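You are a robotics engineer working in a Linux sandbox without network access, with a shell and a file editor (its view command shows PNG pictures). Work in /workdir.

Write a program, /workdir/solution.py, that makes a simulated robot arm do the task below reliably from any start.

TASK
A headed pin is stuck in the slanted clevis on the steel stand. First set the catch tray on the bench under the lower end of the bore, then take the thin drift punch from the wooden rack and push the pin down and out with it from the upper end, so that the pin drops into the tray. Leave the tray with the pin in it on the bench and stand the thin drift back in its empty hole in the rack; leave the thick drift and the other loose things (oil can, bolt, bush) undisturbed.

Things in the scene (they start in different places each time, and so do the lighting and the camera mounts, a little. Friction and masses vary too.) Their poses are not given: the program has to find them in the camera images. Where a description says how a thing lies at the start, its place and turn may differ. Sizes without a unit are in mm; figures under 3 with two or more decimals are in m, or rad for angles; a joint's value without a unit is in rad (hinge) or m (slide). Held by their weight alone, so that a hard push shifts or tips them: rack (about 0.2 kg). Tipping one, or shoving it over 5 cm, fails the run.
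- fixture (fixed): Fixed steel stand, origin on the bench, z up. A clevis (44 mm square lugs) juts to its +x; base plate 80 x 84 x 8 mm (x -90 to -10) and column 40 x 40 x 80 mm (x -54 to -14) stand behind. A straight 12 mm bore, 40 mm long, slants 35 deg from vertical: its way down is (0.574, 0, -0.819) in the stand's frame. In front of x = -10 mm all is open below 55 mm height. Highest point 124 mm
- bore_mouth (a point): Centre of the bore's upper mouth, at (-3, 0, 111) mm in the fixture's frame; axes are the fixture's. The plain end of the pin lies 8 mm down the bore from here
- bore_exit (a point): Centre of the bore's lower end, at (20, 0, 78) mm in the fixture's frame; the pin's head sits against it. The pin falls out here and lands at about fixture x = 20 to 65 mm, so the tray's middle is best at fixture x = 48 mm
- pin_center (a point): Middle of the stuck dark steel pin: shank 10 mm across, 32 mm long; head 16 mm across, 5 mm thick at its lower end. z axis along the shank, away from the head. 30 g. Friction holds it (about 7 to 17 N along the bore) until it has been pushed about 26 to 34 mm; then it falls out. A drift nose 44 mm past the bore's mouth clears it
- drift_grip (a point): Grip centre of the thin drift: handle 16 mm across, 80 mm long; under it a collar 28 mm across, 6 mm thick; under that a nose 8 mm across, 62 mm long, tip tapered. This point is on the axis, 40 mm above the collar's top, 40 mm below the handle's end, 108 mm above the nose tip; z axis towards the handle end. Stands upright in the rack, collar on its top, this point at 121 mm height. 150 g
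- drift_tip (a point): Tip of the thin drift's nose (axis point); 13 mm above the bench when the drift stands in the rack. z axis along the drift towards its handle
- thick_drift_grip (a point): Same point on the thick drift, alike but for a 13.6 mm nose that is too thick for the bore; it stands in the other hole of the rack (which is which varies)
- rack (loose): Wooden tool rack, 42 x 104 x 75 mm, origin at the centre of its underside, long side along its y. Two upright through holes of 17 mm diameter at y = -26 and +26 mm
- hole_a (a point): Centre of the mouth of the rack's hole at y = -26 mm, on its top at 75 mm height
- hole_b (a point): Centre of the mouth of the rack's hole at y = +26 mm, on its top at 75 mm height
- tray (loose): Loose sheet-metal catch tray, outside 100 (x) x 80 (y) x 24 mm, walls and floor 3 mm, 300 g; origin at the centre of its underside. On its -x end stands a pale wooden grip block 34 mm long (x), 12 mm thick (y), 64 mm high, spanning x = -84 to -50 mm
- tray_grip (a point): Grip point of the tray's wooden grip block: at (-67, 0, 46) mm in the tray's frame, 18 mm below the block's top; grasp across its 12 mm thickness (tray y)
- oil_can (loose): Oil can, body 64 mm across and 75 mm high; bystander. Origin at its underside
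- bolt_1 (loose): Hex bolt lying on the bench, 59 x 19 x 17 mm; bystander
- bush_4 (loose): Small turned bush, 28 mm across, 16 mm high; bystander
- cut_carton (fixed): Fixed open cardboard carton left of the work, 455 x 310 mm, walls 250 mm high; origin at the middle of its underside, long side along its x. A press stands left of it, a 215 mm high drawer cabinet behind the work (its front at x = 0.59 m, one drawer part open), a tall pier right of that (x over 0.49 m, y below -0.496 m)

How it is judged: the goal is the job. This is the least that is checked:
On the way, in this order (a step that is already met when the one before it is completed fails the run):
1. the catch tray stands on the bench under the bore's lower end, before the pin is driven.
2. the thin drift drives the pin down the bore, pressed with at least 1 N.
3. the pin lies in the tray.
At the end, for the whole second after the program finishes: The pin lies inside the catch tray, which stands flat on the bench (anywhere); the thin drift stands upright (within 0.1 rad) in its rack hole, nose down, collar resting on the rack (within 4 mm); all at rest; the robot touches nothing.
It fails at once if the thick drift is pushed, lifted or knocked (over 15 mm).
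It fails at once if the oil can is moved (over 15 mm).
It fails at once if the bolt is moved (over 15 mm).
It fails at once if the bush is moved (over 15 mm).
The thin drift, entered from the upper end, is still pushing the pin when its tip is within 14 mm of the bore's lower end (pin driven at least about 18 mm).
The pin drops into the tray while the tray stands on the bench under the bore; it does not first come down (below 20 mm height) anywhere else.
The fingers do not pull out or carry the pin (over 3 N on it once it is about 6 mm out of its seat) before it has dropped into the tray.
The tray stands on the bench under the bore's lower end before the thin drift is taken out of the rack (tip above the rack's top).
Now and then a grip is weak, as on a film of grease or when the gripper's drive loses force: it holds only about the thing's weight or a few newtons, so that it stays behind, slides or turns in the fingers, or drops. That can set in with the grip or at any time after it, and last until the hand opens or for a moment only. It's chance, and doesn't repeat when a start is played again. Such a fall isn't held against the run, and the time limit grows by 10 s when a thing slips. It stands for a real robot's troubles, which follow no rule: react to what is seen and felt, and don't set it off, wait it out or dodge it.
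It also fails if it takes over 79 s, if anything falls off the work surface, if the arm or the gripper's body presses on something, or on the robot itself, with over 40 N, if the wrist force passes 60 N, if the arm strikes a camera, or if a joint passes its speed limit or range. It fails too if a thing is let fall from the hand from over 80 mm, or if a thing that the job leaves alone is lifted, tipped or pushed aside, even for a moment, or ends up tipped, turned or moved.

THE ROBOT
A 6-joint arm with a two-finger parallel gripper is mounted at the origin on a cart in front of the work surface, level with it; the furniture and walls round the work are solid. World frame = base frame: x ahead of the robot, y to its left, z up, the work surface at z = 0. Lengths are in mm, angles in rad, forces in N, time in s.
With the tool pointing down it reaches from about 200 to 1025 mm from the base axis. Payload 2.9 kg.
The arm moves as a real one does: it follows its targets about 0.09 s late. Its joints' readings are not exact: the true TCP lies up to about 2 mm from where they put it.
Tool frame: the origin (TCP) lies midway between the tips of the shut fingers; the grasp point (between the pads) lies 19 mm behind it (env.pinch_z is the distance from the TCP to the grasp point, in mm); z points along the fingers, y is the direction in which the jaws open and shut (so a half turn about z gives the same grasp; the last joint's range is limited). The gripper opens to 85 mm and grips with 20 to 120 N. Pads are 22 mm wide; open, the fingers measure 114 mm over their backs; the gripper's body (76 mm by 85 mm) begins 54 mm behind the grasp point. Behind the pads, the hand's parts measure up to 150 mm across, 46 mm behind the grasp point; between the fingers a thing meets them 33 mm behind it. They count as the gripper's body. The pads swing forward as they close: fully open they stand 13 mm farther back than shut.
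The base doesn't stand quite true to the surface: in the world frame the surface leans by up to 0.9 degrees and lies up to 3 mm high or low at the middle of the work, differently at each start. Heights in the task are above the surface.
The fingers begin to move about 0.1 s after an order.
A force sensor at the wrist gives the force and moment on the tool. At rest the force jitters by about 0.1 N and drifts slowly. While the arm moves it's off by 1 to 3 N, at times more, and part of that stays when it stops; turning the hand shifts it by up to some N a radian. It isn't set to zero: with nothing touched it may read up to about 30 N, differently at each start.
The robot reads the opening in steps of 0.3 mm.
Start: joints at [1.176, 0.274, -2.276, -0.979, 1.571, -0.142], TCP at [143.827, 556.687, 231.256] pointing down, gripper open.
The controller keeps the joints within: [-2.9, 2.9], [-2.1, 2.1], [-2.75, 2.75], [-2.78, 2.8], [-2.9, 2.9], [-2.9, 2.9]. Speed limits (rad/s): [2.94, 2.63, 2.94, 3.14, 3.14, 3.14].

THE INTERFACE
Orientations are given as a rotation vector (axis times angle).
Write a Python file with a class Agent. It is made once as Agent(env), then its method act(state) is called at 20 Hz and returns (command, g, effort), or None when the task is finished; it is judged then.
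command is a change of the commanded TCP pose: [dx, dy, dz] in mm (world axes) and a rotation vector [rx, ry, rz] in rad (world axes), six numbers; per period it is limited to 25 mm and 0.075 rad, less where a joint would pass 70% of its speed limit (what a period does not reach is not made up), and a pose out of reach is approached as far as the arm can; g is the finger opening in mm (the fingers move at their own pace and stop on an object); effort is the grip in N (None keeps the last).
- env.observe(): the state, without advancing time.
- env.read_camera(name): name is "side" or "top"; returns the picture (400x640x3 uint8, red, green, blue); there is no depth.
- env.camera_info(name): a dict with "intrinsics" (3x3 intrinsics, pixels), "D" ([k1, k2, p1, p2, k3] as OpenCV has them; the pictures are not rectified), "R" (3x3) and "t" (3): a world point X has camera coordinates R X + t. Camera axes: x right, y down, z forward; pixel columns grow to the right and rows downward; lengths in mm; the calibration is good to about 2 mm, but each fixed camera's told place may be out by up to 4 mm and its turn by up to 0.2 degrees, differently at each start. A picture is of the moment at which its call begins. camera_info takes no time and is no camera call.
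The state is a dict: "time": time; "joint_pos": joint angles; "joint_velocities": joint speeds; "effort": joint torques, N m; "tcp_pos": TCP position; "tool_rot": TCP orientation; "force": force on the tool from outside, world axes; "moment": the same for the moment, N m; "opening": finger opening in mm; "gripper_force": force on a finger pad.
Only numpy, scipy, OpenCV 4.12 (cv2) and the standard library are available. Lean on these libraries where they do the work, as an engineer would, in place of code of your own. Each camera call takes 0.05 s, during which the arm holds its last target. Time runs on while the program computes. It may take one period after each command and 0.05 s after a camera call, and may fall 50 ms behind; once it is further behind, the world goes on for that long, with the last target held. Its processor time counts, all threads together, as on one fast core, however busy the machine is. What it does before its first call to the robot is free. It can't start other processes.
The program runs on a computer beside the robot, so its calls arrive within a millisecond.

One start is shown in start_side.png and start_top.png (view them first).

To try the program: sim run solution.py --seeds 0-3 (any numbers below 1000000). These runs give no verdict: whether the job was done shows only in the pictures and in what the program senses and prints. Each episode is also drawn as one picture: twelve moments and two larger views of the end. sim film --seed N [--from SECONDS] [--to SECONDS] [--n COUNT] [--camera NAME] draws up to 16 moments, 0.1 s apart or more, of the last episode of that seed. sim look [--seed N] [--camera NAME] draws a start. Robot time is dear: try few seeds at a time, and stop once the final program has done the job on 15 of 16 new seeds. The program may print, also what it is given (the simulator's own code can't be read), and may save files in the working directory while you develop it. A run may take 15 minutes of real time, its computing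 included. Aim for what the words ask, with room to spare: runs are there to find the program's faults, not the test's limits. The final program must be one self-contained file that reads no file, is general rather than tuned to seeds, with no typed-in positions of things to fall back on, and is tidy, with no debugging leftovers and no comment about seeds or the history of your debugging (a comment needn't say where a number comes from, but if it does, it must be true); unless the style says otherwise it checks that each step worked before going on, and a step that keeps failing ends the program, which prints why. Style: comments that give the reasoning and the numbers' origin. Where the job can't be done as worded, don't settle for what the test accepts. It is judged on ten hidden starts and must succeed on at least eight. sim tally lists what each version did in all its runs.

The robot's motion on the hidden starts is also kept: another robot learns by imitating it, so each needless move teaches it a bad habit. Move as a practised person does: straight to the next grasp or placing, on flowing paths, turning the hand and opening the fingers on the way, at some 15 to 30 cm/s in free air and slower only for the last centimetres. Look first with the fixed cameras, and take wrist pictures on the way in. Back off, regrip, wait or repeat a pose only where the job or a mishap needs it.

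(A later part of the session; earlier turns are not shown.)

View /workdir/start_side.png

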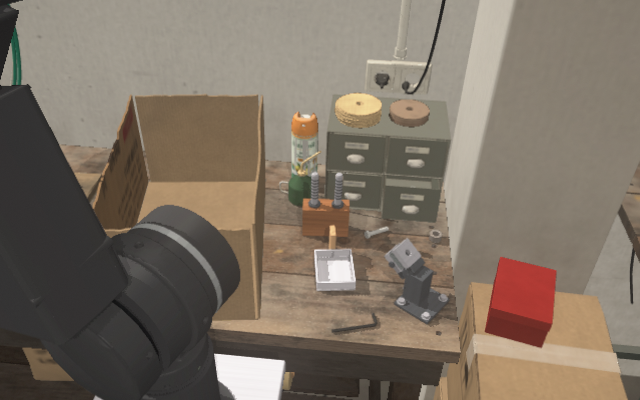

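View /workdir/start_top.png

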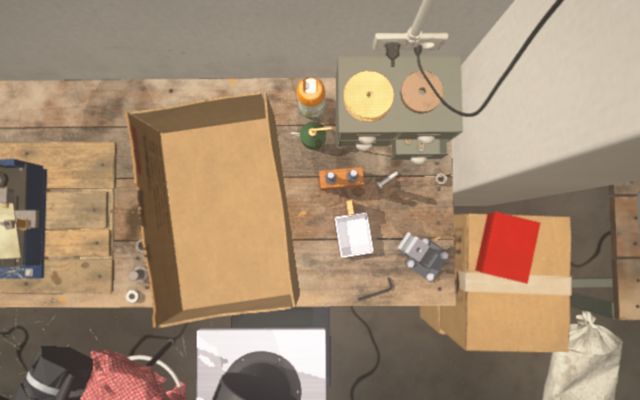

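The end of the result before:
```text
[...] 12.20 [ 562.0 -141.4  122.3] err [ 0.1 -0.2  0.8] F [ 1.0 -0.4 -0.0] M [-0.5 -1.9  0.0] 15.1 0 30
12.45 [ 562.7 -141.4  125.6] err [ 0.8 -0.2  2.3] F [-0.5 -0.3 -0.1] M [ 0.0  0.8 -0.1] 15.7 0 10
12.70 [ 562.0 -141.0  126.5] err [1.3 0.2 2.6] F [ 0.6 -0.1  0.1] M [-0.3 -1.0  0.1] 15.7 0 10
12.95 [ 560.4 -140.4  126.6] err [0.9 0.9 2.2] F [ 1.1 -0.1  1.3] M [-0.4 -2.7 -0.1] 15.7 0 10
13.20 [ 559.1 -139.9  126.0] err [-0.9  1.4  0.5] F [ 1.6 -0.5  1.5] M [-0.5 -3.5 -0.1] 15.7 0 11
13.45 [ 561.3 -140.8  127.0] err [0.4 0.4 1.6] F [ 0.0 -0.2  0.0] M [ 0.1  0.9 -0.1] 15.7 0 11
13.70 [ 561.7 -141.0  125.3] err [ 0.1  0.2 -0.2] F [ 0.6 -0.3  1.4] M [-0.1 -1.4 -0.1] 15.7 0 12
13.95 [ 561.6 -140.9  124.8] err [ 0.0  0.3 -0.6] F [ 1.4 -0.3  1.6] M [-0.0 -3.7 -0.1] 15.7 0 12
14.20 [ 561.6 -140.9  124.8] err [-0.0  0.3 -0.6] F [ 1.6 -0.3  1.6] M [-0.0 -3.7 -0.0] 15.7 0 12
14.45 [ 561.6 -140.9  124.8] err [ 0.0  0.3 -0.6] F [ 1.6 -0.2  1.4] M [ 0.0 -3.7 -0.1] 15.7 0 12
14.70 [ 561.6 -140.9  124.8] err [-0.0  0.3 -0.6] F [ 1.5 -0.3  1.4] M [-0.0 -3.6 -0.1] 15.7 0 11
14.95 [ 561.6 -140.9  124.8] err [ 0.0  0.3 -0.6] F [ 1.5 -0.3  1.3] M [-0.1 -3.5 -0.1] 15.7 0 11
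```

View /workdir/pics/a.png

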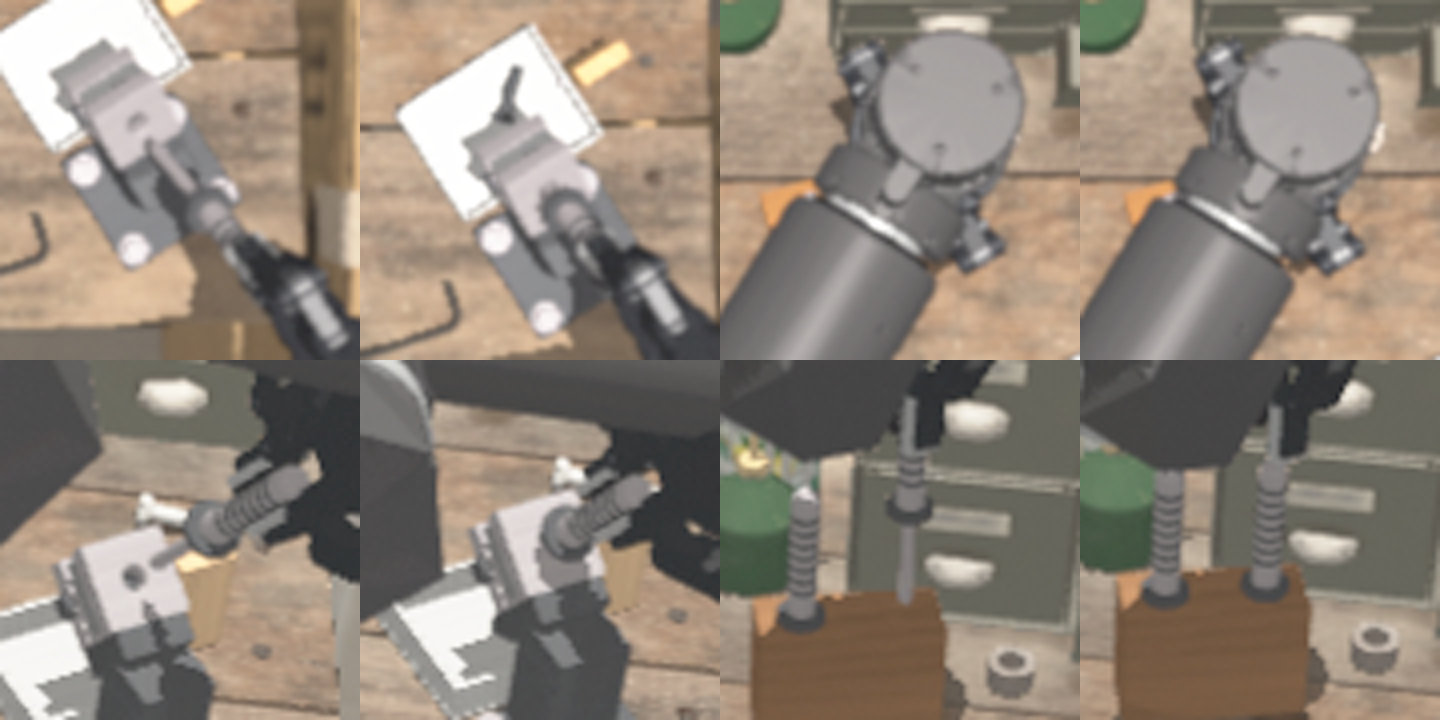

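```bash
cd /workdir; python3 - <<'E'
s=open('act.py').read()
head=s[:s.index('# ---------------------------------------------------------------- the job')]
a=head.index('    def nudge(');b=head.index('    def steer(')
head=head[:a]+'''    def retarget(self, goal):
        """Make the queued motion end at `goal`, blending the change in over the next half second."""
        end = self.target
        if len(self.queue) < 4:
            return self.follow((line(end, goal), 40))
        shift, swing = goal[:3, 3] - end[:3, 3], rotvec(goal[:3, :3] @ end[:3, :3].T)
        share = np.minimum(np.arange(1, len(self.queue) + 1) / min(len(self.queue), 10), 1)
        self.queue = deque(joints(pose(T[:3, 3] + k * shift, turn(k * swing) @ T[:3, :3]))
                           for k, T in zip(share, map(tool_pose, self.queue)))

'''+head[b:]
head=head.replace('''    def remaining(self):''','''    def abort(self, why):
        self.steer(self.pose)
        raise Mishap(why)

    def remaining(self):''')
head=head.replace('''            if i > 4 and np.ptp(widths) < 0.35:
                break
''','''            if i > 4 and np.ptp(widths) < 0.35:
                break
        self.usual = self.state["force"]
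''')
open('arm.py','w').write(head)
s=open('plan.py').read()
a=s.index('def catch_margin');b=s.index('    turning = np.array([np.linalg.norm(rotvec')
s=s[:a]+'''def catch_margin(stand, tray):
    """How far inside the tray's walls the pin comes down, at the least. Pushed slowly, it leaves the
    bore with little speed, so it lands in the nearer part of the task's range of 20 to 65 mm."""
    landing = put(np.linalg.inv(tray) @ stand, np.array([(20, 0, 0), (50, 0, 0)]))
    return ((47, 37) - np.abs(landing[..., :2])).min((-1, -2))


def tightness(gap):
    """Cost of a clearance: nothing from ROOMY on, steep towards contact."""
    return (ROOMY - np.minimum(gap, ROOMY)) ** 2 / 10 + 8 * np.maximum(3 - gap, 0)


def tray_gap(field, loose, T):
    return field.gaps(put(T, TRAY_BALLS[:, :3]), TRAY_BALLS[:, 3], loose).min(-1)


def tray_places(field, loose, stand, fine):
    """(pose, cost, gap) of the few best places under the bore for each direction of the block.
    The fine search, for when a loose thing lies close to the stand, makes do with less margin."""
    step, least = (2, 5) if fine else (4, 10)
    shifts = np.array([pose((x, y, 0)) for x in range(32, 65, step) for y in range(-40, 41, 2 * step)])
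    places = []
    for yaw in np.radians(np.arange(60, 301, 5 if fine else 15)):
        spots = stand @ shifts @ flat(0, 0, yaw)
        margin = catch_margin(stand, spots)
        spots, margin = spots[margin > least], margin[margin > least]
        gap = tray_gap(field, loose, spots)
        cost = np.where(gap > 2, tightness(1.5 * gap) + 0.025 * np.maximum(28 - margin, 0) ** 2, np.inf)
        for _ in range(3):
            i = cost.argmin()
            if np.isfinite(cost[i]):
                places.append((spots[i], cost[i], gap[i]))
            cost[np.linalg.norm(spots[:, :2, 3] - spots[i, :2, 3], axis=1) < 12] = np.inf
        yield THINKING
    return places


def tray_options(field, loose, tray, stand):
    """Pairs of a grasp and a place under the bore, best first: (grasp, thickness, twist, place, gap)."""
    found = (yield from tray_places(field, loose, stand, False)) or (yield from tray_places(field, loose, stand, True))
    if not found:
        return []
    places, place_costs, place_gaps = map(np.array, zip(*found))
'''+s[b:]
s=s.replace("1.5 * tray_gap(starts)","1.5 * tray_gap(field, loose, starts)")
open('plan.py','w').write(s)
s=open('vis.py').read()
s=s.replace('''DRIFT = Model([_nose, _collar, _handle], [(_nose, ["sides"]), (_collar, ["top", "bottom"]), (_handle, ["sides"])])
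''','''DRIFT = Model([_nose, _collar, _handle],
              [(rod((0, 0, 8), (0, 0, 62), 8), ["sides"]), (_collar, ["top", "bottom"]), (_handle, ["sides"])])
# Lying down, it rests on its collar and the end of its handle: a slope of (14 - 8) / 80.
LYING = pose((0, 0, 14), turn((0, np.pi / 2 + 0.075, 0))) @ pose(-68 * UP)
LYING_DRIFT = Model(DRIFT.at(LYING))
''')
s=s.replace("return Solid(T[:3, 3], 2 * self.half, T[:3, :3], self.round)","return Solid(T[:3, 3], 2 * self.half, T[:3, :3], self.round, self.paint)")
s=s.replace('''    def misfit(self''','''    def best_of(self, poses, shots, model):
        """How well the model's edges meet the pictures' edges at each of these poses."""
        scores = np.zeros(len(poses))
        for shot in shots:
            pts, tangents = model.visible_edges(put(inv(poses[len(poses) // 2]), self.cameras[shot.view].eye))
            for i in range(0, len(poses), 150):
                part = poses[i:i + 150]
                pixels, ahead = (self.pixels(shot.view, put(part, p)).reshape(-1, 2) for p in (pts, pts + tangents))
                strength = edge_strength(shot.shades, pixels, unit(ahead - pixels + 1e-9)[:, ::-1] * (1, -1), np.zeros(1))
                scores[i:i + 150] += np.sqrt(strength).reshape(len(part), -1).mean(1)
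                yield THINKING
        return scores

    def misfit(self''').replace('def best_of','def scores')
open('vis.py','w').write(s)
E
cat > job.py <<'E'
# ---------------------------------------------------------------- the job

# The round cap on top of the wrist, as fitted to pictures of the arm in a dozen poses.
_cap = rod((0, 0, -280), (0, 0, -289.5), 61.5)
CAP = Model([_cap], [(_cap, ["top"])])
BLOCK = Model(TRAY.solids, [(_block, ["top", "sides"])])
THINGS = {"tray": TRAY, "rack": RACK, "stand": STAND, "oil can": OIL_CAN, "bolt": BOLT, "bush": BUSH}
FITTED = ["tray", "rack", "stand"]  # placed by their edges; the rest only need avoiding
BYSTANDERS = ["oil can", "bolt", "bush"]
HALF_TURN = flat(0, 0, np.pi)
BENCH_SLAB = box((150, 650), (-520, 0), (-40, 0))

HANDLE_GRIP = 128  # from the tip; the 37 mm pads then lie wholly on the handle
DRIFT_BALLS = np.array([(0, 0, z, 4.5) for z in range(4, 60, 9)] + [(0, 0, 65, 14), (0, 0, 85, 9), (0, 0, 100, 9)])
THIN_PLAY = 5.4  # between the 3.4 and 9 mm that the two noses have in the rack's 17 mm holes
FULL_DEPTH = 47  # the task's 44 mm that clear the pin, and 3 for the error in depth
TRIES = 4


def handle_grasp(yaw, lean, at=HANDLE_GRIP):
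    """Tool pose in the drift's frame: from the handle's end, leaning about the jaws' axis (degrees)."""
    return flat(0, 0, np.radians(yaw), at) @ pose(R=turn((0, np.radians(lean), 0))) @ DOWN @ pose(PINCH * UP)


DRIFT_GRASPS = np.array([handle_grasp(yaw, lean) for yaw in range(0, 360, 15) for lean in range(-30, 31, 10)])


def slipped(slide, swing, x=0.0, y=0.0):
    """A slip in the tool frame: along the fingers, round the jaws' axis, and sideways."""
    return pose((x, y, slide - PINCH), turn((0, swing, 0))) @ pose(PINCH * UP)


SLIDES, SWINGS = np.arange(-36, 36.1, 2), np.radians(np.arange(-39, 39.1, 1.5))
SWUNG = np.array([slipped(0, swing) for swing in SWINGS])
SLID = np.array([pose(-slide * UP) for slide in SLIDES])


def angle_between(poses, T):
    return Rotation.from_matrix(poses[..., :3, :3] @ T[:3, :3].T).magnitude()


class Shot:
    """One picture, with the pose that the arm had at that moment."""

    def __init__(self, env, view):
        state = env.observe()
        self.view, self.raw = view, env.read_camera(view)
        self.image, self.shades = light(self.raw), self.raw.astype(np.float32)
        self.tool = pose(state["tcp_pos"], turn(state["tool_rot"]))
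        # Balls that stand for the arm when asking what it hides; the big links' are generous.
        centres, radii = arm_balls(self.tool, round(state["opening"]))
        centre, _, axis, link = wrist_frames(self.tool)
        shoulder, q2 = SHOULDER * UP, state["joint_pos"][1]
        elbow = shoulder + UPPER_ARM * (np.sin(q2) * np.cross(axis, UP) + np.cos(q2) * UP)
        forearm = np.linspace(centre - WRIST * link - 80 * axis, elbow - 20 * axis, 9)
        self.centres = np.vstack([centres, forearm, np.linspace(shoulder, elbow, 8) + 40 * axis])
        self.radii = np.r_[radii + 2, np.linspace(66, 85, 9), [105] * 8]

    def hidden(self, eye, pts, solids=()):
        """Which points the arm, or one of the solids, hides from the camera."""
        rays, to_balls = unit(eye - pts), self.centres - pts[:, None]
        along = np.einsum("pbi,pi->pb", to_balls, rays)
        hidden = ((along > 0) & ((to_balls ** 2).sum(-1) - along ** 2 < self.radii ** 2)).any(1)
        if solids:
            hidden |= distance(solids, pts[:, None] + rays[:, None] * np.arange(4, 150, 7)[:, None]).min(1) < 2
        return hidden


class Agent:
    """The job is one generator: it yields once a period, or THINKING in the middle of a computation."""

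    def __init__(self, env):
        self.env, self.arm, self.script = env, None, self.job()
        self.scene = self.field = None
        self.hole = None  # the rack's hole that is being worked at: in the end, the thin drift's
        self.held = None  # the drift's pose in the tool frame, while it is in the hand
        self.pin_out = self.pin_seen = False

    def act(self, state):
        self.arm = self.arm or Arm(state)
        self.arm.update(state)
        start = time.process_time()
        try:
            # Compute for part of the period, then let the arm have its next target.
            while next(self.script) is THINKING and time.process_time() - start < 0.035:
                pass
        except StopIteration:
            return None
        except (Failure, Mishap) as why:
            print("Stopped:", why)
            return None
        return self.arm.command()

    def job(self):
        self.scene = Scene({view: Camera(self.env.camera_info(view)) for view in ("top", "side")})
        shots = self.look()
        self.swing_in()
        yield from self.survey(shots)
        yield from self.attempt(self.set_tray, self.recover_tray)
        yield from self.attempt(self.take_thin_drift, self.let_drift_down)
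        yield from self.attempt(self.use_drift, self.recover_drift)
        if not self.pin_seen:
            raise Failure("the drift went through the bore and is back, but the pin is not to be seen in the tray")

    def attempt(self, step, recover):
        """Do a step; after a mishap, recover and do it again, a few times at most."""
        for left in reversed(range(TRIES + 1)):
            try:
                if left < TRIES:
                    yield from recover()
                return (yield from step())
            except Mishap as why:
                if not left:
                    raise Failure(f"{why}, after {TRIES} earlier mishaps") from None
                print(f"Trying again at {self.arm.state['time']:.1f} s:", why)

    # ---- seeing

    def look(self):
        return [Shot(self.env, view) for view in ("top", "side")]

    def sight(self, name, shots, model, where, reach=0, behind=()):
        return [self.scene.sight(name, s.view, s.image, model, where, reach, functools.partial(s.hidden, solids=behind))
                for s in shots]

    def refit(self, name, shots, model, where, reach=0, behind=()):
        """Fit one thing anew, the cameras being known. Returns the share of its edges that agree."""
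        for r in (reach, 0):
            self.sight(name, shots, model, where, r, behind)
            yield from self.scene.solve([name], [name], rounds=2)
        return self.scene.agreement(name)

    def survey(self, shots):
        """Find all the things in the first pictures, and tabulate the room they leave."""
        scene, seen = self.scene, looks(shots[0].raw)
        for name, model in {**THINGS, "carton": CARTON}.items():
            region = (CARTON_SIDE, 30) if model is CARTON else (WORK_MIDDLE, 100)
            score, place = yield from find(scene.cameras["top"], seen, model, *region)
            self.note(name, score, place)
            # True matches of the three big things score 0.78 or more, those of the others 0.5 or more.
            if score < (0.6 if name in FITTED else 0.3):
                raise Failure(f"the {name} is not to be seen (best match {score:.2f})")
            scene.add(name, place)
        self.orient_tray(shots)
        for reach in (7, 0):
            for name in FITTED:
                self.sight(name, shots, THINGS[name], functools.partial(scene.pose, name), reach)
                yield THINKING
            yield from scene.solve(["top", "side", "bench", *FITTED], rounds=3)
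        for name in (*BYSTANDERS, "carton"):
            scene.add(name, scene.corrected(scene.value[name]))
        self.field = Field()
        yield from self.field.add(FURNITURE + [CARTON_BULK.moved(scene.pose("carton"))] + self.solids("stand", *BYSTANDERS))

    def solids(self, *names):
        return [s for name in names for s in THINGS[name].at(self.scene.pose(name))]

    def orient_tray(self, shots):
        """The tray looks much the same either way round; the block's own edges tell which it is."""
        def block_seen(place):
            self.sight("block", shots, BLOCK, lambda: flat(*place), 5)
            return sum(self.scene.contrast.get(("block", s.view), 0) for s in shots)
        place = self.scene.value["tray"]
        self.note("block", block_seen(place), block_seen(place + (0, 0, np.pi)))
        self.scene.add("tray", max(place, place + (0, 0, np.pi), key=block_seen))
        self.scene.forget("block")

    def calibrate(self, shots):
        """Tie the cameras to the arm by the cap on its wrist. Returns how far that moves the things,
        as a pose. The cap's rim is rounded, so its seeming size is left free for each camera."""
        scene, name = self.scene, f"cap {len(self.scene.value)}"
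        before = np.mean([scene.pose(n)[:3, 3] for n in FITTED], 0)
        scene.add(name, (1, 1), (0.03, 0.03))
        for reach in (6, 0):
            for i, s in enumerate(shots):
                def where(i=i, tool=s.tool):
                    return tool * (scene.value[name][i], scene.value[name][i], 1, 1)
                scene.sight(name, s.view, s.image, CAP, where, reach)
            yield from scene.solve(["top", "side", "bench", name, *FITTED], rounds=2)
        shift = np.mean([scene.pose(n)[:3, 3] for n in FITTED], 0) - before
        self.field.low += shift
        self.note("shift", shift, scene.value[name], scene.value["bench"][0], scene.agreement(name))
        return pose(shift)

    def find_again(self, shots, model, known):
        """Search the top picture for a thing that has got away, with the known things painted out."""
        cam, seen = self.scene.cameras["top"], looks(shots[0].raw)
        for name in known:
            paint_out(cam, seen, self.solids(name))
        score, place = yield from find(cam, seen, model)
        return score, self.scene.corrected(place)

    # ---- moving the hand about

    def lookout(self):
        """A pose over the carton, 50 mm above its rim, from which the arm hides none of the work."""
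        return flat(*(np.array(CARTON_SIDE) - (100, 60)), -0.3, 300) @ DOWN

    def swing_in(self):
        """Set off towards the work while the pictures are worked through. The hand rises first,
        since the press and the carton stand between."""
        start = self.arm.pose
        path = line(start, self.lookout())
        path[:, 2, 3] = start[2, 3] + (300 - start[2, 3]) * np.sin(np.minimum(np.arange(len(path)) / 55, 1) * np.pi / 2)
        self.arm.follow((path, 215), end_speed=215)
        self.arm.opening = 46

    def heading(self):
        """Direction in which the queued motion ends, if it ends at speed."""
        arm = self.arm
        if len(arm.queue) > 1 and arm.tail_speed > 0:
            return unit(arm.target[:3, 3] - tool_pose(arm.queue[-2])[:3, 3])
        return None

    def travel(self, door, goal, gaps, speeds=(90, 45)):
        """Queue a clear route to `door` and the straight, slow stretch from there to `goal`."""
        start, leave, last = self.arm.target, self.heading(), line(door, goal)
        floor = min(gaps(np.array([start, door])).min(), 8) - 2
        for lift in (0, 60, 140):
            path, clear = yield from route(start, door, gaps, leave, unit(goal[:3, 3] - door[:3, 3]), lift)
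            self.note("route", lift, clear.min(), floor)
            if clear.min() > floor:
                self.arm.follow((path, pace(clear)), (last, np.linspace(*speeds, len(last))))
                return
        raise Failure("there is no clear way for the hand")

    def back_away(self, gaps, length, end_speed=90.0):
        """Queue the straight way off a grasp, by default to be continued without a stop."""
        self.arm.follow((line(self.arm.target, way_out(self.arm.target, gaps, length)), 90), end_speed=end_speed)

    def stand_clear(self, gaps):
        """Take the empty hand out of the cameras' way, and look."""
        yield from self.travel(pose((0, -20, 0)) @ self.lookout(), self.lookout(), gaps, (120, 120))
        yield from self.arm.run(self.arm.guard)
        return self.look()

    def handier(self, grasp, *frames):
        """The grasp or its twin, turned by half a turn: the one that needs less of the last joint."""
        now = joints(self.arm.target)[5]

        def cost(g):
            q6 = np.array([joints(F @ g)[5] for F in frames])
            return abs(q6[0] - now) + 10 * max(np.abs(q6).max() - 2.3, 0)
        return min(grasp, grasp @ HALF_TURN, key=cost)

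    # ---- the tray

    def set_tray(self):
        yield from self.move_tray()
        yield from self.go_to_rack()

    def plan_tray(self):
        """The best grasp and place between which the tray can be carried 14 mm above the bench:
        low enough for a slip to do no harm, and to pass under the clevis."""
        tray, stand, rack = self.scene.pose("tray"), self.scene.pose("stand"), self.solids("rack")
        options = yield from tray_options(self.field, rack, tray, stand)
        if not options:
            raise Failure("a loose thing lies where the tray must stand, and it is to be left undisturbed")
        for grasp, thickness, twist, place, gap in options[:8]:
            start, gaps = swung(tray, twist), self.field.body(thickness, rack, grasp, TRAY_BALLS)
            for lift in (0, 25):
                path, clear = yield from route(raised(start, 14), raised(place, 14), gaps, lift=lift, level=True)
                self.note("option", thickness, np.degrees(np.arccos(-grasp[2, 2])), np.degrees(twist), gap, clear.min(), catch_margin(stand, place))
                # The balls are a few mm bigger than the parts they cover, so a gap of -3 still passes.
                if clear.min() > min(gap, 5) - 2 and gap > -3:
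                    return self.handier(grasp, start, place), thickness, twist, place, path, clear
        raise Failure("the hand has no room to take the tray under the bore")

    def move_tray(self):
        arm, scene = self.arm, self.scene
        grasp, thickness, twist, place, path, clear = yield from self.plan_tray()
        start = swung(scene.pose("tray"), twist)
        arm.opening = thickness + 14 + round(25 * abs(twist))
        gaps = self.field.body(arm.opening, self.solids("rack") + TRAY.at(start))
        yield from self.travel(way_out(start @ grasp, gaps, 32), start @ grasp, gaps)
        yield from arm.run(arm.guard, within=120)
        shift = yield from self.calibrate(self.look())
        arm.retarget(shift @ arm.target)
        yield from arm.run(arm.guard)
        arm.tare(2)
        # 40 N resists the tray's 0.2 N m, yet lets it give if it meets something.
        yield from arm.grip(40)
        self.note("gripped", arm.state["opening"], arm.force(), arm.moment())
        if abs(arm.state["opening"] - thickness) > 5:
            raise Mishap("the fingers did not close on the tray's block")
        yield from self.carry_tray(shift @ path @ grasp, clear, grasp)
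        yield from arm.release(thickness + 12)
        scene.forget("tray")
        scene.add("tray", scene.on_bench(shift @ place))
        self.back_away(self.field.body(arm.opening, self.solids("rack", "tray")), 30)

    def carry_tray(self, path, clear, grasp):
        arm = self.arm
        floor = arm.pose[2, 3]
        # What the sensor, about 165 mm behind the TCP, should read of the tray's 2.9 N: as force
        # and as moment, the latter in units of its typical 0.25 N m.
        lever = (put(inv(grasp), (-8, 0, 10)) + 165 * UP) / 1000
        weight, scale = -2.9 * grasp[2, :3], np.repeat((2.9, 0.25), 3)
        full = np.r_[weight, np.cross(lever, weight)] / scale

        def carrying():
            if arm.pose[2, 3] < floor + 8:
                arm.usual = arm.state["force"]
                return
            arm.guard()
            # A tray that has swung down onto its far end leaves the hand about 0.4 of the full load.
            borne = (arm.reading(3) - arm.zero) / scale @ full / (full @ full)
            self.note("borne", borne)
            if borne < 0.5:
                arm.abort("the tray slipped in the fingers")

        arm.follow((line(arm.target, path[0]), 60), (path, pace(clear, 200)), end_speed=25)
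        yield from arm.run(carrying, within=12)
        # Pressing the gripped tray onto the bench costs some 30 N a mm, so the fingers are told to
        # open as the target reaches the bench, a mm or two ahead of the lagging arm, or at a touch.
        arm.follow((line(path[-1], raised(path[-1], -14)), 25))
        while arm.queue:
            if (arm.state["force"] - arm.usual)[2] > 2.5:
                arm.steer(raised(arm.pose, 0.5))
            yield
        self.note("down", arm.pose[2, 3] - path[-1][2, 3] + 14, arm.force())

    def check_tray(self, shots):
        """Measure where the tray stands, and see that it will catch the pin."""
        scene = self.scene
        planned = scene.value["tray"]
        share = yield from self.refit("tray", shots, TRAY, functools.partial(scene.pose, "tray"), 4, self.solids("stand"))
        margin = catch_margin(scene.pose("stand"), scene.pose("tray"))
        self.note("tray check", share, margin, scene.value["tray"] - planned)
        if share < 0.45 or margin < 2:
            self.arm.abort("the tray does not stand under the bore")

    def recover_tray(self):
        """Let go, get out of the way, and find the tray again."""
        arm, scene = self.arm, self.scene
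        if arm.opening == 0:
            yield from arm.release(max(round(arm.state["opening"]), 12) + 14)
        gaps = self.field.body(arm.opening, self.solids("rack"))
        self.back_away(gaps, 45)
        shots = yield from self.stand_clear(gaps)
        score, place = yield from self.find_again(shots, TRAY, ["rack"])
        scene.add("tray", place)
        self.orient_tray(shots)
        share = yield from self.refit("tray", shots, TRAY, functools.partial(scene.pose, "tray"), 4, self.solids("stand"))
        self.note("tray again", score, share, scene.value["tray"])
        if share < 0.4:
            raise Failure("the tray is not to be seen standing on the bench")

    # ---- taking the thin drift

    def home(self, hole):
        """Pose of a drift standing in a hole of the rack."""
        return self.scene.pose("rack") @ pose((0, HOLES[hole], 13))

    def around(self, hole):
        """The loose solids, but for the drift that belongs in this hole."""
        return [_wood.moved(self.scene.pose("rack"))] + DRIFT.at(self.home(1 - hole)) + self.solids("tray")

    def drift_grasp(self, hole):
        """Cost and tool pose of the best grasp on a drift in the rack: in line with it unless the
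        carton or the cabinet is too near."""
        turning = angle_between(self.home(hole) @ DRIFT_GRASPS, self.arm.target)
        grasps, turning = DRIFT_GRASPS[turning < 2], turning[turning < 2]
        gaps = self.field.body(28, self.around(hole))(self.home(hole) @ grasps).min(1)
        # With the jaws across the row, the hand can pass sideways from one drift to the other.
        costs = tightness(gaps) + 12 * np.arccos(-grasps[:, 2, 2].clip(-1, 1)) + 2 * turning + 3 * np.abs(grasps[:, 1, 1])
        self.note("drift grasp", hole, np.degrees(np.arccos(-grasps[costs.argmin(), 2, 2].clip(-1, 1))), gaps[costs.argmin()])
        return costs.min(), self.home(hole) @ grasps[costs.argmin()]

    def go_to_drift(self, goal, drift):
        gaps = self.field.body(28, self.around(self.hole) + DRIFT.at(drift))
        yield from self.travel(way_out(goal, gaps, 42), goal, gaps)

    def go_to_rack(self):
        """Head for the handier drift; on the way, once the arm is out of the picture, check the tray."""
        arm = self.arm
        choices = []
        for hole in (0, 1):
            choices.append(self.drift_grasp(hole))
            yield THINKING
        self.hole = int(choices[1][0] < choices[0][0])
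        yield from self.go_to_drift(choices[self.hole][1], self.home(self.hole))
        off_block = arm.pose[2, 3] + 25
        while arm.pose[2, 3] < off_block:
            arm.guard()
            yield
        arm.opening = 28
        yield from arm.run(arm.guard, within=60)
        shots = self.look()
        yield from self.check_tray(shots)
        arm.retarget((yield from self.calibrate(shots)) @ arm.target)
        yield from arm.run(arm.guard)

    def cross_over(self):
        """Go from one drift to the other: sideways if the open jaws pass, else over the top."""
        arm, gaps = self.arm, self.field.body(28, self.solids("rack"))
        self.hole = 1 - self.hole
        _, goal = self.drift_grasp(self.hole)
        across = line(arm.target, goal)
        self.note("across", gaps(across).min())
        if gaps(across).min() > 2.5:
            arm.follow((across, 110))
        else:
            self.back_away(gaps, 42)
            yield from self.go_to_drift(goal, self.home(self.hole))
        yield from arm.run(arm.guard)

    def close_on_drift(self, drift, effort=30):
        """Grip the drift that is at this pose, and note how it sits in the hand. The grip starts
        light, because the pads swing forward as they close and press it onto its support."""
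        arm = self.arm
        self.seat = arm.target
        arm.tare(2)
        yield from arm.grip(effort)
        self.note("gripped", arm.state["opening"], arm.force(), arm.state["gripper_force"])
        if abs(arm.state["opening"] - 15) > 3:
            raise Mishap("the fingers did not close on the drift's handle")
        # The flat pads bring the drift's axis into the plane midway between them.
        held = inv(arm.pose) @ drift
        axis = unit(held[:3, 2] * (1, 0, 1))
        grip_point = put(held, HANDLE_GRIP * UP) * (1, 0, 1)
        self.held = pose(grip_point - HANDLE_GRIP * axis, np.c_[np.cross((0, 1, 0), axis), (0, 1, 0), axis])

    def slack(self):
        return self.arm.state["gripper_force"] < 0.55 * self.arm.effort

    def free_play(self):
        """How far the gripped drift's nose can move across its hole, up to a little over THIN_PLAY.

        The rack hides both noses from the cameras and the rest is alike, so the drifts can only be
        told apart by feel. The drift is just taken off its collar and moved along the jaws' axis,
        where even a greasy grip cannot give. The light rack yields at 1 to 2 N, which shows best
        in the moment: 0.2 to 0.45 N m, against noise of 0.02."""
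        arm, seat = self.arm, self.seat
        start, side = arm.pose[:3, 3], unit(seat[:3, 1] * (1, 1, 0))
        height, across = 1.6, 0.0
        for i in range(24):
            arm.steer(raised(seat, height))
            yield
            rise = arm.pose[2, 3] - start[2]
            if rise > 0.8 and arm.force(2)[2] < -0.7:  # half of the drift's weight
                break
            if rise > 2.5 and i > 8:
                arm.abort("the drift stayed behind in the fingers")
            height += 0.3 * (i > 4 and rise < 0.5)  # the shoulder joint can be slow to break loose

        free, rubbed = [], 0
        for way in (1, -1):
            while True:
                rubbing = arm.force()[2] > -0.1  # the collar is back on the rack
                rubbed += rubbing
                if self.slack() or rubbed > 10 or abs(across) > 9:
                    arm.abort("the drift slipped in the fingers")
                across += way * 0.4 * (not rubbing)
                height = min(height + 0.3 * rubbing, 3.5)
                arm.steer(pose(across * side + height * UP) @ seat)
                yield
                place, moment = (arm.pose[:3, 3] - start) @ side, way * arm.moment() @ np.cross(UP, side)
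                self.note("feel", way, place, moment, arm.pose[2, 3] - start[2], arm.force()[2])
                if way < 0 and abs(moment) < 0.12:
                    free.append(place)
                at_wall = moment > 0.12 and arm.force()[2] < -0.1
                # The first stroke only makes room; the second one measures.
                if at_wall or (place > 1.8 if way > 0 else free and np.ptp(free) > THIN_PLAY):
                    break
            across = place
        return np.ptp(free) if free else 0.0

    def let_drift_down(self):
        """Put a drift whose nose is still in the rack back where it was taken, and open the fingers."""
        self.arm.follow((line(self.arm.target, raised(self.seat, 1.5)), 30))
        yield from self.arm.run()
        self.held = None
        yield from self.arm.release(28)

    def take_thin_drift(self):
        for _ in range(4):
            yield from self.close_on_drift(self.home(self.hole))
            play = yield from self.free_play()
            self.note("play", self.hole, play)
            if play > THIN_PLAY:
                return
            yield from self.let_drift_down()
            yield from self.cross_over()
        raise Failure("neither drift feels thin")

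    # ---- using it

    def use_drift(self):
        """From the drift gripped in its hole to the drift standing there again, the pin driven."""
        if not self.pin_out:
            yield from self.lift_out()
            yield from self.go_to_bore()
            yield from self.drive_pin()
            yield from self.withdraw()
        if self.held is not None:
            yield from self.return_drift()

    def holding(self):
        self.arm.guard()
        if self.arm.state["opening"] < 10:
            self.arm.abort("the drift slipped out of the fingers")

    def with_drift(self):
        """Gaps of the hand and the held drift."""
        return self.field.body(16, self.around(self.hole) + [BENCH_SLAB],
                               load=np.c_[put(self.held, DRIFT_BALLS[:, :3]), DRIFT_BALLS[:, 3]])

    def track_drift(self, shots):
        """See how the drift sits in the hand: first try all the ways it can slide and swing between
        the pads, then fit the best. Returns how far it has slid out."""
        scene, tool = self.scene, shots[0].tool
        poses = (SWUNG[:, None] @ self.held @ SLID).reshape(-1, 4, 4)
        scores = 0
        for s in shots:
            scores = scores + (yield from scene.scores(s.tool @ poses, s, DRIFT))
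        # Most often nothing has slipped, so a slip has to score clearly better than none.
        swings, slides = (a.ravel() for a in np.meshgrid(SWINGS, SLIDES, indexing="ij"))
        still = (np.abs(swings) < 0.03) & (np.abs(slides) < 3)
        best = len(poses) // 2 if scores[still].max() > 0.95 * scores.max() else scores.argmax()
        scene.add("held", np.zeros(4), (1.5, 0.01, 1, 0.7))
        behind = self.solids("stand") + [_wood.moved(scene.pose("rack"))]
        for _ in range(2):
            for s in shots:
                self.sight("held", [s], DRIFT, lambda T=s.tool: T @ slipped(*scene.value["held"]) @ poses[best], 0, behind)
            yield from scene.solve(["held"], ["held"], rounds=2)
        share = scene.agreement("held")
        scene.forget("held")
        self.note("track", slides[best], np.degrees(swings[best]), scores[still].max() / scores.max(), scene.value["held"], share)
        if share < 0.35:  # too little of it is seen to overrule what is known
            return 0.0
        self.held = slipped(*scene.value["held"]) @ poses[best]
        return slides[best]

    def lift_out(self):
        """Lift the nose 10 mm clear of the rack, taking a new grip if the drift does not come along."""
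        arm = self.arm
        for _ in range(TRIES):
            arm.effort = 70  # several times what the pin's 17 N need
            way = line(raised(self.seat, 6), raised(self.seat, 74))
            arm.follow((way, np.linspace(50, 130, len(way))), end_speed=130)
            while arm.pose[2, 3] < self.seat[2, 3] + 16:
                yield
            self.note("lifted", arm.force(4)[2], arm.state["gripper_force"])
            if arm.force(4)[2] < -0.5 and not self.slack():
                return
            print("The drift is slipping in the fingers: taking a new grip.")
            arm.steer(arm.pose)
            yield from arm.release(28)
            arm.follow((line(arm.target, self.seat), 60))
            yield from arm.run()
            yield from self.close_on_drift(self.home(self.hole))
        raise Failure("the drift cannot be lifted out of the rack")

    def choose_roll(self, frames, liking=lambda roll: 0):
        """The drift is round, so the hand may stand any way round it: the turn about its axis that
        is clearest at these drift poses and needs least turning of the hand."""
        gaps, here = self.field.body(16, self.around(self.hole)), self.arm.target
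        rolls = np.radians(np.arange(0, 360, 15))
        tools = np.array([[F @ flat(0, 0, roll) @ inv(self.held) for F in frames] for roll in rolls])
        q = np.array([joints(T) for T in tools[:, 0]])
        clear = gaps(tools).min((1, 2))
        costs = (tightness(clear) + liking(rolls) + 1.5 * np.abs(q[:, 5] - joints(here)[5])
                 + 40 * np.maximum(np.abs(q[:, 5]) - 2.4, 0) + 400 * np.maximum(-2.65 - q[:, 2], 0))
        self.note("roll", np.degrees(rolls[costs.argmin()]), clear[costs.argmin()], costs.min())
        return flat(0, 0, rolls[costs.argmin()]), costs.min()

    def bore(self, depth):
        """Pose of a drift whose tip is this far past the bore's mouth."""
        return self.scene.pose("stand") @ pose(MOUTH + depth * BORE_DIR, turn((0, -SLANT, 0)))

    def in_bore(self, depth):
        return self.bore(depth) @ self.roll @ inv(self.held)

    def depth(self):
        return -put(inv(self.bore(0)) @ self.arm.pose @ self.held, (0, 0, 0))[2]

    def go_to_bore(self):
        arm = self.arm
        # With the jaws' axis in the plane of the slant, the drift's weight lies on a pad and cannot swing it.
        self.roll, _ = self.choose_roll([self.bore(-20), self.bore(FULL_DEPTH)], lambda roll: 4 * np.abs(np.cos(roll)))
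        yield THINKING
        yield from self.travel(self.in_bore(-50), self.in_bore(-6), self.with_drift(), (80, 35))
        yield from arm.run(self.holding, within=75)
        shots = self.look()
        yield from self.track_drift(shots)
        if arm.remaining() > 20 and np.linalg.norm((self.in_bore(-6) - arm.target)[:3, 3]) < 5:
            arm.retarget(self.in_bore(-6))
        else:  # it has slipped: line it up afresh
            arm.steer(arm.pose)
            arm.follow((line(arm.target, self.in_bore(-25)), 80), (line(self.in_bore(-25), self.in_bore(-6)), 45))
        yield from self.refit("rack", shots, RACK, functools.partial(self.scene.pose, "rack"))
        yield from arm.run(self.holding, within=1.5)

    def stroke(self, end, pace_at, stop=None):
        """Move the drift along the bore to a depth, giving way to sideways forces from its wall.
        `pace_at(depth)` is in mm a period. Returns False if `stop(depth, push)` ended it early."""
        arm, start = self.arm, self.arm.target
        way = -self.bore(0)[:3, 2]
        first = -put(inv(self.bore(0)) @ start @ self.held, (0, 0, 0))[2]
        goal, step, aside = first, 0.0, np.zeros(3)
        while goal != end:
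            if arm.state["opening"] < 10:
                arm.abort("the drift slipped out of the fingers")
            push = -arm.force() @ way
            sideways = arm.force() + push * way
            self.note("push", self.depth(), push, sideways, aside.copy())
            if stop and stop(self.depth(), push):
                arm.steer(pose(-1.5 * way) @ arm.pose)
                return False
            # 0.04 mm per N and period is stable against some 8 N/mm at the tip and three periods' lag.
            aside += unit(sideways + 1e-9) * min(0.04 * max(np.linalg.norm(sideways) - 1.5, 0), 0.4)
            step = min(step + 0.5, pace_at(goal))
            goal = goal + step * np.sign(end - goal) if abs(end - goal) > step else end
            arm.steer(pose((goal - first) * way + aside) @ start)
            yield
        return True

    def drive_pin(self):
        """Push the pin out. The tapered tip finds the mouth within about 3 mm; if it meets the lug's
        face instead, it is tried a little to each side."""
        arm = self.arm
        pressed = []

        def blocked(depth, push):
            pressed.append(push)
            # The pin begins 8 mm in and takes 17 N at most.
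            return push > (6 if depth < 3.5 else 32)

        arm.tare(3)
        offsets = [(3, 0), (-3, 0), (0, 3), (0, -3)]
        for _ in range(8):
            if not (yield from self.stroke(FULL_DEPTH, lambda depth: 0.6 if depth < 5 else 1.2, blocked)):
                if not offsets:
                    break
                print("The drift did not go down the bore: trying a little to one side.")
                yield from self.stroke(-6, lambda depth: 1.5)
                arm.follow((line(arm.target, pose(self.bore(0)[:3, :2] @ offsets.pop(0)) @ self.in_bore(-6)), 30))
                yield from arm.run(self.holding)
                continue
            # A pin that has left no longer pushes back; but so it feels when the drift slides
            # back in the fingers, so the pictures must say how deep it is.
            slid = yield from self.track_drift(self.look())
            self.note("pushed", max(pressed), self.depth(), slid)
            if self.depth() > FULL_DEPTH - 4:
                self.pin_out = True
                if self.slack() or self.held[2, 3] < HANDLE_GRIP - PINCH - 8:
                    yield from self.regrip_in_bore()
                return
            print("The drift slid back in the fingers: pushing on.")
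        raise Failure("the pin cannot be driven out")

    def regrip_in_bore(self):
        """Take a new grip while the bore holds the drift. Let go, it may slide on down to its
        collar, 62 mm in, so the hand goes to midway between, and then looks."""
        arm = self.arm
        print("Taking a new grip on the drift in the bore.")
        yield from arm.release(26)
        drift = self.bore(55) @ self.roll
        arm.follow((line(arm.target, drift @ self.grasp_now()), 60))
        yield from arm.run(arm.guard)
        yield from self.close_on_drift(drift)
        arm.effort = 70
        yield from self.track_drift(self.look())

    def grasp_now(self):
        """The present grasp in the drift's frame, moved back to the proper place on the handle."""
        grasp = inv(self.held)
        return pose(HANDLE_GRIP * UP - put(grasp, -PINCH * UP)) @ grasp

    def withdraw(self):
        arm = self.arm
        yield from self.stroke(-4, lambda depth: 3.5)
        arm.tail_speed = 70
        arm.queue.append(arm.recent[-1])
        arm.follow((line(arm.target, pose(45 * self.bore(0)[:3, 2]) @ arm.target), 80), end_speed=80)
        shots = self.look()
        self.look_for_pin(shots)
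        yield from self.track_drift(shots)

    def look_for_pin(self, shots):
        """The pin is the one dark thing on the tray's white floor: shadows there keep over half
        of its brightness. Lying, the pin covers some 400 mm2."""
        tray, stand = self.scene.pose("tray"), self.solids("stand")
        floor = put(tray, np.mgrid[-42:43:3, -33:34:3, 8:9].reshape(3, -1).T)
        for s in shots:
            pts = floor[~s.hidden(self.scene.cameras[s.view].eye, floor, stand)]
            if len(pts) > 50:
                at = self.scene.pixels(s.view, pts).astype(np.float32)[None]
                grey = cv2.remap(s.shades, at, None, cv2.INTER_LINEAR)[0].mean(1)
                dark = 9 * (grey < 0.45 * np.percentile(grey, 85)).sum()
                self.note("pin", s.view, 9 * len(pts), dark)
                self.pin_seen |= dark > 40

    def return_drift(self):
        arm = self.arm
        home = self.home(self.hole)
        roll, _ = self.choose_roll([home])
        yield THINKING

        def over(height):
            return raised(home @ roll @ inv(self.held), height)

        # At 62 mm the tip is level with the rack's top. The look comes while it is still well above.
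        yield from self.travel(over(100), over(67), self.with_drift(), (80, 40))
        yield from arm.run(self.holding, within=60)
        yield from self.track_drift(self.look())
        if np.linalg.norm((over(67) - arm.target)[:3, 3]) < 5:
            arm.retarget(over(67))
        else:  # it has slipped: line it up afresh
            arm.steer(arm.pose)
            arm.follow((line(arm.target, over(85)), 80), (line(over(85), over(67)), 45))
        yield from arm.run(self.holding, within=5)
        arm.follow((line(over(67), over(55)), 35), (line(over(55), over(12)), 100), (line(over(12), over(0)), 25))
        while arm.queue and arm.state["opening"] > 10:
            touch = (arm.state["force"] - arm.usual)[2] > 3
            if touch:
                self.note("touch", arm.state["force"] - arm.usual, arm.pose[2, 3] - over(0)[2, 3])
            if touch and arm.pose[2, 3] > over(45)[2, 3]:
                arm.steer(raised(arm.pose, 2))
                raise Mishap("the drift's tip missed its hole")
            if touch:
                arm.steer(raised(arm.pose, 0.5))
            yield
        self.held = None
        yield from arm.release(28)
        self.back_away(self.field.body(28, self.solids("rack")), 50, end_speed=0)
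        yield from arm.run(arm.guard)
        shots = self.look()
        if self.pin_out:
            self.look_for_pin(shots)
        if (yield from self.drift_near(home, shots, (2.5, 0.01)))[0] < 0.4:
            raise Mishap("the drift is not to be seen standing in its hole")

    # ---- when the drift gets away

    def drift_near(self, guess, shots, spread):
        """Fit a loose drift near a guessed pose: the share of its edges that agree, and its pose."""
        scene = self.scene
        scene.add("drift", np.zeros(5), [spread[0]] * 3 + [spread[1]] * 2)

        def where():
            shift, swing = np.split(scene.value["drift"], [3])
            return guess @ pose(shift + 68 * UP, turn((*swing, 0))) @ pose(-68 * UP)
        behind = self.solids("stand") + [_wood.moved(scene.pose("rack"))]
        share = yield from self.refit("drift", shots, DRIFT, where, 2, behind)
        self.note("drift near", share, scene.value["drift"], [len(s[1]) for k, s in scene.sightings.items() if k[0] == "drift"])
        scene.forget("drift")
        return share, where()

    def locate_drift(self, shots):
        """Where the drift has come to rest: ("rack" | "bore" | "bench", pose)."""
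        yield from self.refit("rack", shots, RACK, functools.partial(self.scene.pose, "rack"), 4)
        share, _ = yield from self.drift_near(self.home(self.hole), shots, (2.5, 0.01))
        if share > 0.55:
            return "rack", self.home(self.hole)
        # In the bore it sags on its 4 mm of play, the more the less deep it is.
        poses = np.array([self.bore(depth) @ pose(depth * UP, turn((0, -sag, 0))) @ pose(-depth * UP)
                          for depth in range(14, 63, 2) for sag in np.arange(0, 0.25, 0.03)])
        scores = 0
        for s in shots:
            scores = scores + (yield from self.scene.scores(poses, s, DRIFT))
        found = [(*(yield from self.drift_near(poses[scores.argmax()], shots, (2, 0.02))), "bore")]
        _, place = yield from self.find_again(shots, LYING_DRIFT, THINGS)
        for flip in (0, np.pi):
            guess = self.scene.bench() @ flat(*place) @ flat(6, 0, flip) @ flat(-6, 0, 0) @ LYING
            found.append((*(yield from self.drift_near(guess, shots, (4, 0.06))), "bench"))
        share, drift, where = max(found, key=lambda f: f[0])
        if share < 0.45:
            raise Failure("the drift is lost from sight")
        return where, drift

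    def recover_drift(self):
        """Get back to the drift gripped in its hole or, if the pin is out, to the drift put back."""
        arm = self.arm
        if self.held is not None and arm.state["opening"] > 10:  # still in the hand
            if self.depth() > -10 and np.linalg.norm((self.bore(0) - arm.pose)[:3, 3]) < 130:
                yield from self.withdraw()
            else:
                arm.follow((line(arm.target, raised(arm.target, 35)), 60))
                yield from arm.run()
            yield from self.return_drift()
        else:
            self.held = None
            yield from arm.release(28)
            gaps = self.field.body(28, self.solids("rack", "tray"))
            self.back_away(gaps, 50)
            where, drift = yield from self.locate_drift((yield from self.stand_clear(gaps)))
            print("The drift is found:", where)
            if where != "rack":
                yield from (self.fetch_from_bore if where == "bore" else self.fetch_from_bench)(drift)
                yield from self.return_drift()
        if not self.pin_out:
            yield from self.go_to_drift(self.drift_grasp(self.hole)[1], self.home(self.hole))
            yield from arm.run(arm.guard)
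            yield from self.close_on_drift(self.home(self.hole))

    def fetch_from_bore(self, drift):
        arm = self.arm
        goal = drift @ self.handier(handle_grasp(90, 0), drift)
        gaps = self.field.body(34, self.around(self.hole) + DRIFT.at(drift))
        arm.opening = 34
        yield from self.travel(goal @ pose(-45 * UP), goal, gaps)
        yield from arm.run(arm.guard)
        yield from self.close_on_drift(drift)
        arm.effort = 70
        yield from self.withdraw()

    def fetch_from_bench(self, drift):
        """Take a lying drift with the hand leaning towards its handle's end, as far as there is room:
        the hand will lean by the rest of a right angle when the drift is stood up."""
        arm = self.arm
        across = unit(np.cross(UP, drift[:3, 2]))
        drift = pose(drift[:3, 3], np.c_[np.cross(across, drift[:3, 2]), across, drift[:3, 2]])
        gaps = self.field.body(34, self.around(self.hole))
        options = []
        for lean, at in itertools.product(range(35, 81, 5), (128, 112, 96)):
            goal = drift @ self.handier(handle_grasp(0, -lean, at), drift)
            # Back the hand off along its fingers until the pads' corners clear the bench by 2 mm.
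            corners = put(inv(self.scene.bench()) @ goal, [(-11, 0, 0), (11, 0, 0)])
            goal = goal @ pose(min(corners[:, 2].min() - 2, 0) / -goal[2, 2] * UP)
            self.held = inv(goal) @ drift
            gap = gaps(goal).min()
            if gap > -1 and joints(goal)[2] > -2.7:
                options.append((tightness(gap) + self.choose_roll([self.home(self.hole)])[1] + 0.05 * lean, goal))
            yield THINKING
        self.held = None
        if not options:
            raise Failure("the fallen drift lies where the hand cannot take it")
        goal = min(options, key=lambda o: o[0])[1]
        arm.opening = 34
        yield from self.travel(way_out(goal, gaps, 42), goal, gaps, (80, 25))
        yield from arm.run(arm.guard)
        yield from self.close_on_drift(drift)
        arm.follow((line(arm.target, raised(arm.target, 60)), 80), end_speed=80)
        yield from arm.wait(0.3)
        arm.effort = 100  # the handle is held off its balance, by the corners of the pads
E
python3 - <<'E'
s=open('/workdir/vis.py').read()
a=s.index('    def scores(');b=s.index('    def misfit(')
s=s[:a]+'''    def scores(self, poses, shot, model):
        """How well the model's edges meet a picture's edges at each of many nearby poses."""
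        middle = poses[len(poses) // 2]
        pts, tangents = model.visible_edges(put(inv(middle), self.cameras[shot.view].eye))
        scores = []
        for part in np.array_split(poses, 1 + len(poses) // 200):
            pixels, ahead = (self.pixels(shot.view, put(part, p)).reshape(-1, 2) for p in (pts, pts + tangents))
            strength = edge_strength(shot.shades, pixels, unit(ahead - pixels + 1e-9)[:, ::-1] * (1, -1), np.zeros(1))
            scores.append(np.sqrt(strength).reshape(len(part), -1).mean(1))
            yield THINKING
        return np.concatenate(scores)

'''+s[b:]
s=s.replace('''    for s in model.solids:
        hull = cv2.convexHull(np.int32(np.round(cam.project(put(flat(x, y, yaw), s.corners())))))
        cv2.fillConvexPoly(seen, hull, BENCH_PAINT)
        cv2.polylines(seen, [hull], True, BENCH_PAINT, 3)
''','''    paint_out(cam, seen, model.at(flat(x, y, yaw)))
''').replace('''def find(cam''','''def paint_out(cam, seen, solids):
    for s in solids:
        hull = cv2.convexHull(np.int32(np.round(cam.project(s.corners()))))
        cv2.fillConvexPoly(seen, hull, BENCH_PAINT)
        cv2.polylines(seen, [hull], True, BENCH_PAINT, 3)


def find(cam''')
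s=s.replace('''    def on_bench(self''','''    def corrected(self, place):
        """A place that was found with the top camera as told, with its error and the bench's taken out."""
        pixel = self.cameras["top"].project((*place[:2], 0))
        fit = least_squares(lambda p: self.pixels("top", put(self.bench(), (*p, 0))) - pixel, place[:2])
        return np.array([*fit.x, place[2]])

    def on_bench(self''')
s=s.replace("        self.sightings = {}\n","        self.sightings, self.contrast = {}, {}\n")
s=s.replace('''        found = (top > 3)''','''        self.contrast[name, view] = np.sqrt(top).mean()
        found = (top > 3)''')
s=s.replace("WORK_MIDDLE = (450, -260)","# Middles of the two search areas: the bench between carton, cabinet and pier, and the bench left of it.\nWORK_MIDDLE, CARTON_SIDE = (450, -260), (450, 100)")
s=s.replace("BOLT = Model","CARTON_BULK = box((-228, 228), (-152, 152), (0, 250))  # with room for its bulging walls\nBOLT = Model")
open('/workdir/vis.py','w').write(s)
E
sed -i 's/plan.py act.py/plan.py arm.py job.py/' go.sh; sed -i "s/^QUIET = (/QUIET = ('route', 'drift grasp', 'gripped', 'down', 'across', /; s/'block', //" harness.py; bash go.sh 7,9,13,22
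```

```text
seed 7: ran (29.8 s)
  peaks (forces smoothed over 0.04 s; joint_speed as a share of its limit): {'wrist_N': 42.27, 'joint_speed': 0.41}
  printed:
    1.35 block 21.52 8.14
    2.10 option 34 30.00 0.00 11.50 14.53 15.00
    5.10 shift [ 0.02 -0.99 -1.52] [1.02 1.02] -2.22 0.81
    10.75 tray check 0.91 14.03 [-1.14  1.84  0.  ]
    10.95 shift [ 0.14 -0.23  0.03] [0.98 1.02] -2.12 0.85
    13.15 play 0 5.42
    13.70 lifted -2.11 68.16
    13.70 roll 270.00 16.00 1.84
    16.45 track 0.00 0.00 1.00 [-1.61  0.    0.07 -0.25] 0.66
    20.75 track 0.00 0.00 1.00 [ 1.2  -0.   -0.49  0.06] 0.43
    20.75 pushed 18.13 48.73 0.00
    21.65 pin top 5040 171
    21.65 pin side 5904 324
    22.10 track 0.00 0.00 1.00 [-0.03 -0.   -0.96 -0.91] 0.65
    22.10 roll 75.00 16.00 1.42
    25.00 track 26.00 0.00 0.91 [0.84 0.   0.34 0.07] 0.72
    28.35 pin top 5040 162
    28.35 pin side 5904 414
    28.50 drift near 0.65 [-1.38 -0.24 -1.55  0.   -0.  ] [57]
    LOG 1799219419780785723 end 28.5
seed 9: stopped at 26.60 s: the force at the wrist passed 60 N (26.6 s)
  peaks (forces smoothed over 0.04 s; joint_speed as a share of its limit): {'wrist_N': 61.07, 'joint_speed': 0.39}
  printed:
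    1.05 block 19.29 13.78
    1.70 option 34 20.00 0.00 10.93 13.01 15.00
    5.00 shift [-5.72 -1.46  5.89] [1.01 0.99] 6.90 0.76
    10.20 tray check 0.67 15.74 [-1.51  0.62  0.  ]
    10.40 shift [-0.23 -0.69  0.01] [0.95 1.01] 6.89 0.88
    12.60 play 1 5.51
    13.15 lifted -1.60 68.22
    13.15 roll 270.00 16.00 2.04
    15.90 track 10.00 0.00 0.83 [ 0.55 -0.   -0.12 -0.24] 0.64
    20.70 track 0.00 0.00 1.00 [ 0.98 -0.   -0.06 -0.59] 0.50
    20.70 pushed 13.34 48.55 0.00
    21.60 pin top 4932 117
    21.60 pin side 5976 450
    22.05 track 0.00 0.00 1.00 [ 0.74 -0.01 -0.36 -0.8 ] 0.61
    22.05 roll 45.00 16.00 0.79
    24.75 track 28.00 3.00 0.93 [-0.24  0.01 -0.81  0.35] 0.40
    26.55 touch [-6.56 -0.51 55.76] 19.53
seed 13: stopped at 24.97 s: the arm or the gripper's body pressed on something with over 40 N (arm forearm on cut_carton_c0) (24.97 s)
  peaks (forces smoothed over 0.04 s; joint_speed as a share of its limit): {'wrist_N': 22.62, 'joint_speed': 0.33}
  printed:
    1.10 block 18.08 12.18
    1.85 option 12 15.00 -20.00 -0.63 11.14 17.00
    4.95 shift [-1.47 -0.35 -1.63] [0.99 1.03] -1.02 0.95
    10.65 tray check 0.52 15.06 [1.99 0.41 0.  ]
    10.85 shift [-0.51  0.07 -0.05] [0.98 1.01] -1.10 0.84
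    13.05 play 0 5.87
    13.60 lifted -1.89 68.13
    13.60 roll 90.00 16.00 1.27
    15.85 track 0.00 0.00 1.00 [0.29 0.   0.12 0.76] 0.60
    19.85 track 0.00 0.00 0.99 [1.37 0.   0.5  0.45] 0.54
    19.85 pushed 15.74 49.11 0.00
    20.75 pin top 4572 108
    20.75 pin side 1953 99
    21.15 track 0.00 0.00 1.00 [-0.22  0.    0.85  0.19] 0.65
    21.15 roll 330.00 15.55 0.97
    23.50 track 2.00 -36.00 0.94 [-0.17 -0.    0.19  0.05] 0.43
seed 22: stopped at 25.28 s: the force at the wrist passed 60 N (25.28 s)
  peaks (forces smoothed over 0.04 s; joint_speed as a share of its limit): {'wrist_N': 61.55, 'joint_speed': 0.39}
  printed:
    1.15 block 20.20 8.08
    1.85 option 12 20.00 -10.00 9.50 12.18 17.00
    4.90 shift [ 1.13  1.48 -2.67] [1.01 1.03] -1.41 0.83
    10.25 tray check 0.92 16.51 [0.11 0.33 0.02]
    10.45 shift [-0.02  0.04 -0.1 ] [0.97 1.02] -1.49 0.84
    12.65 play 1 5.47
    13.20 lifted -2.36 68.16
    13.20 roll 90.00 16.00 2.60
    15.40 track 0.00 0.00 1.00 [1.48 0.   0.21 0.14] 0.68
    19.60 track 0.00 0.00 0.98 [1.95 0.   0.64 0.28] 0.45
    19.60 pushed 16.60 49.53 0.00
    20.55 pin top 4599 0
    20.55 pin side 5391 387
    21.00 track 0.00 0.00 1.00 [-1.05  0.   -0.25  0.46] 0.63
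    21.00 roll 225.00 16.00 0.89
    23.55 track 28.00 4.50 0.91 [-0.02  0.01  0.13 -0.06] 0.60
    25.25 touch [-1.1   7.5  76.08] 32.51
seed 7 drawn, picture: /workdir/pics/film_58_7.png
seed 9 drawn, picture: /workdir/pics/film_58_9.png
seed 13 drawn, picture: /workdir/pics/film_58_13.png
seed 22 drawn, picture: /workdir/pics/film_58_22.png
4 run
```

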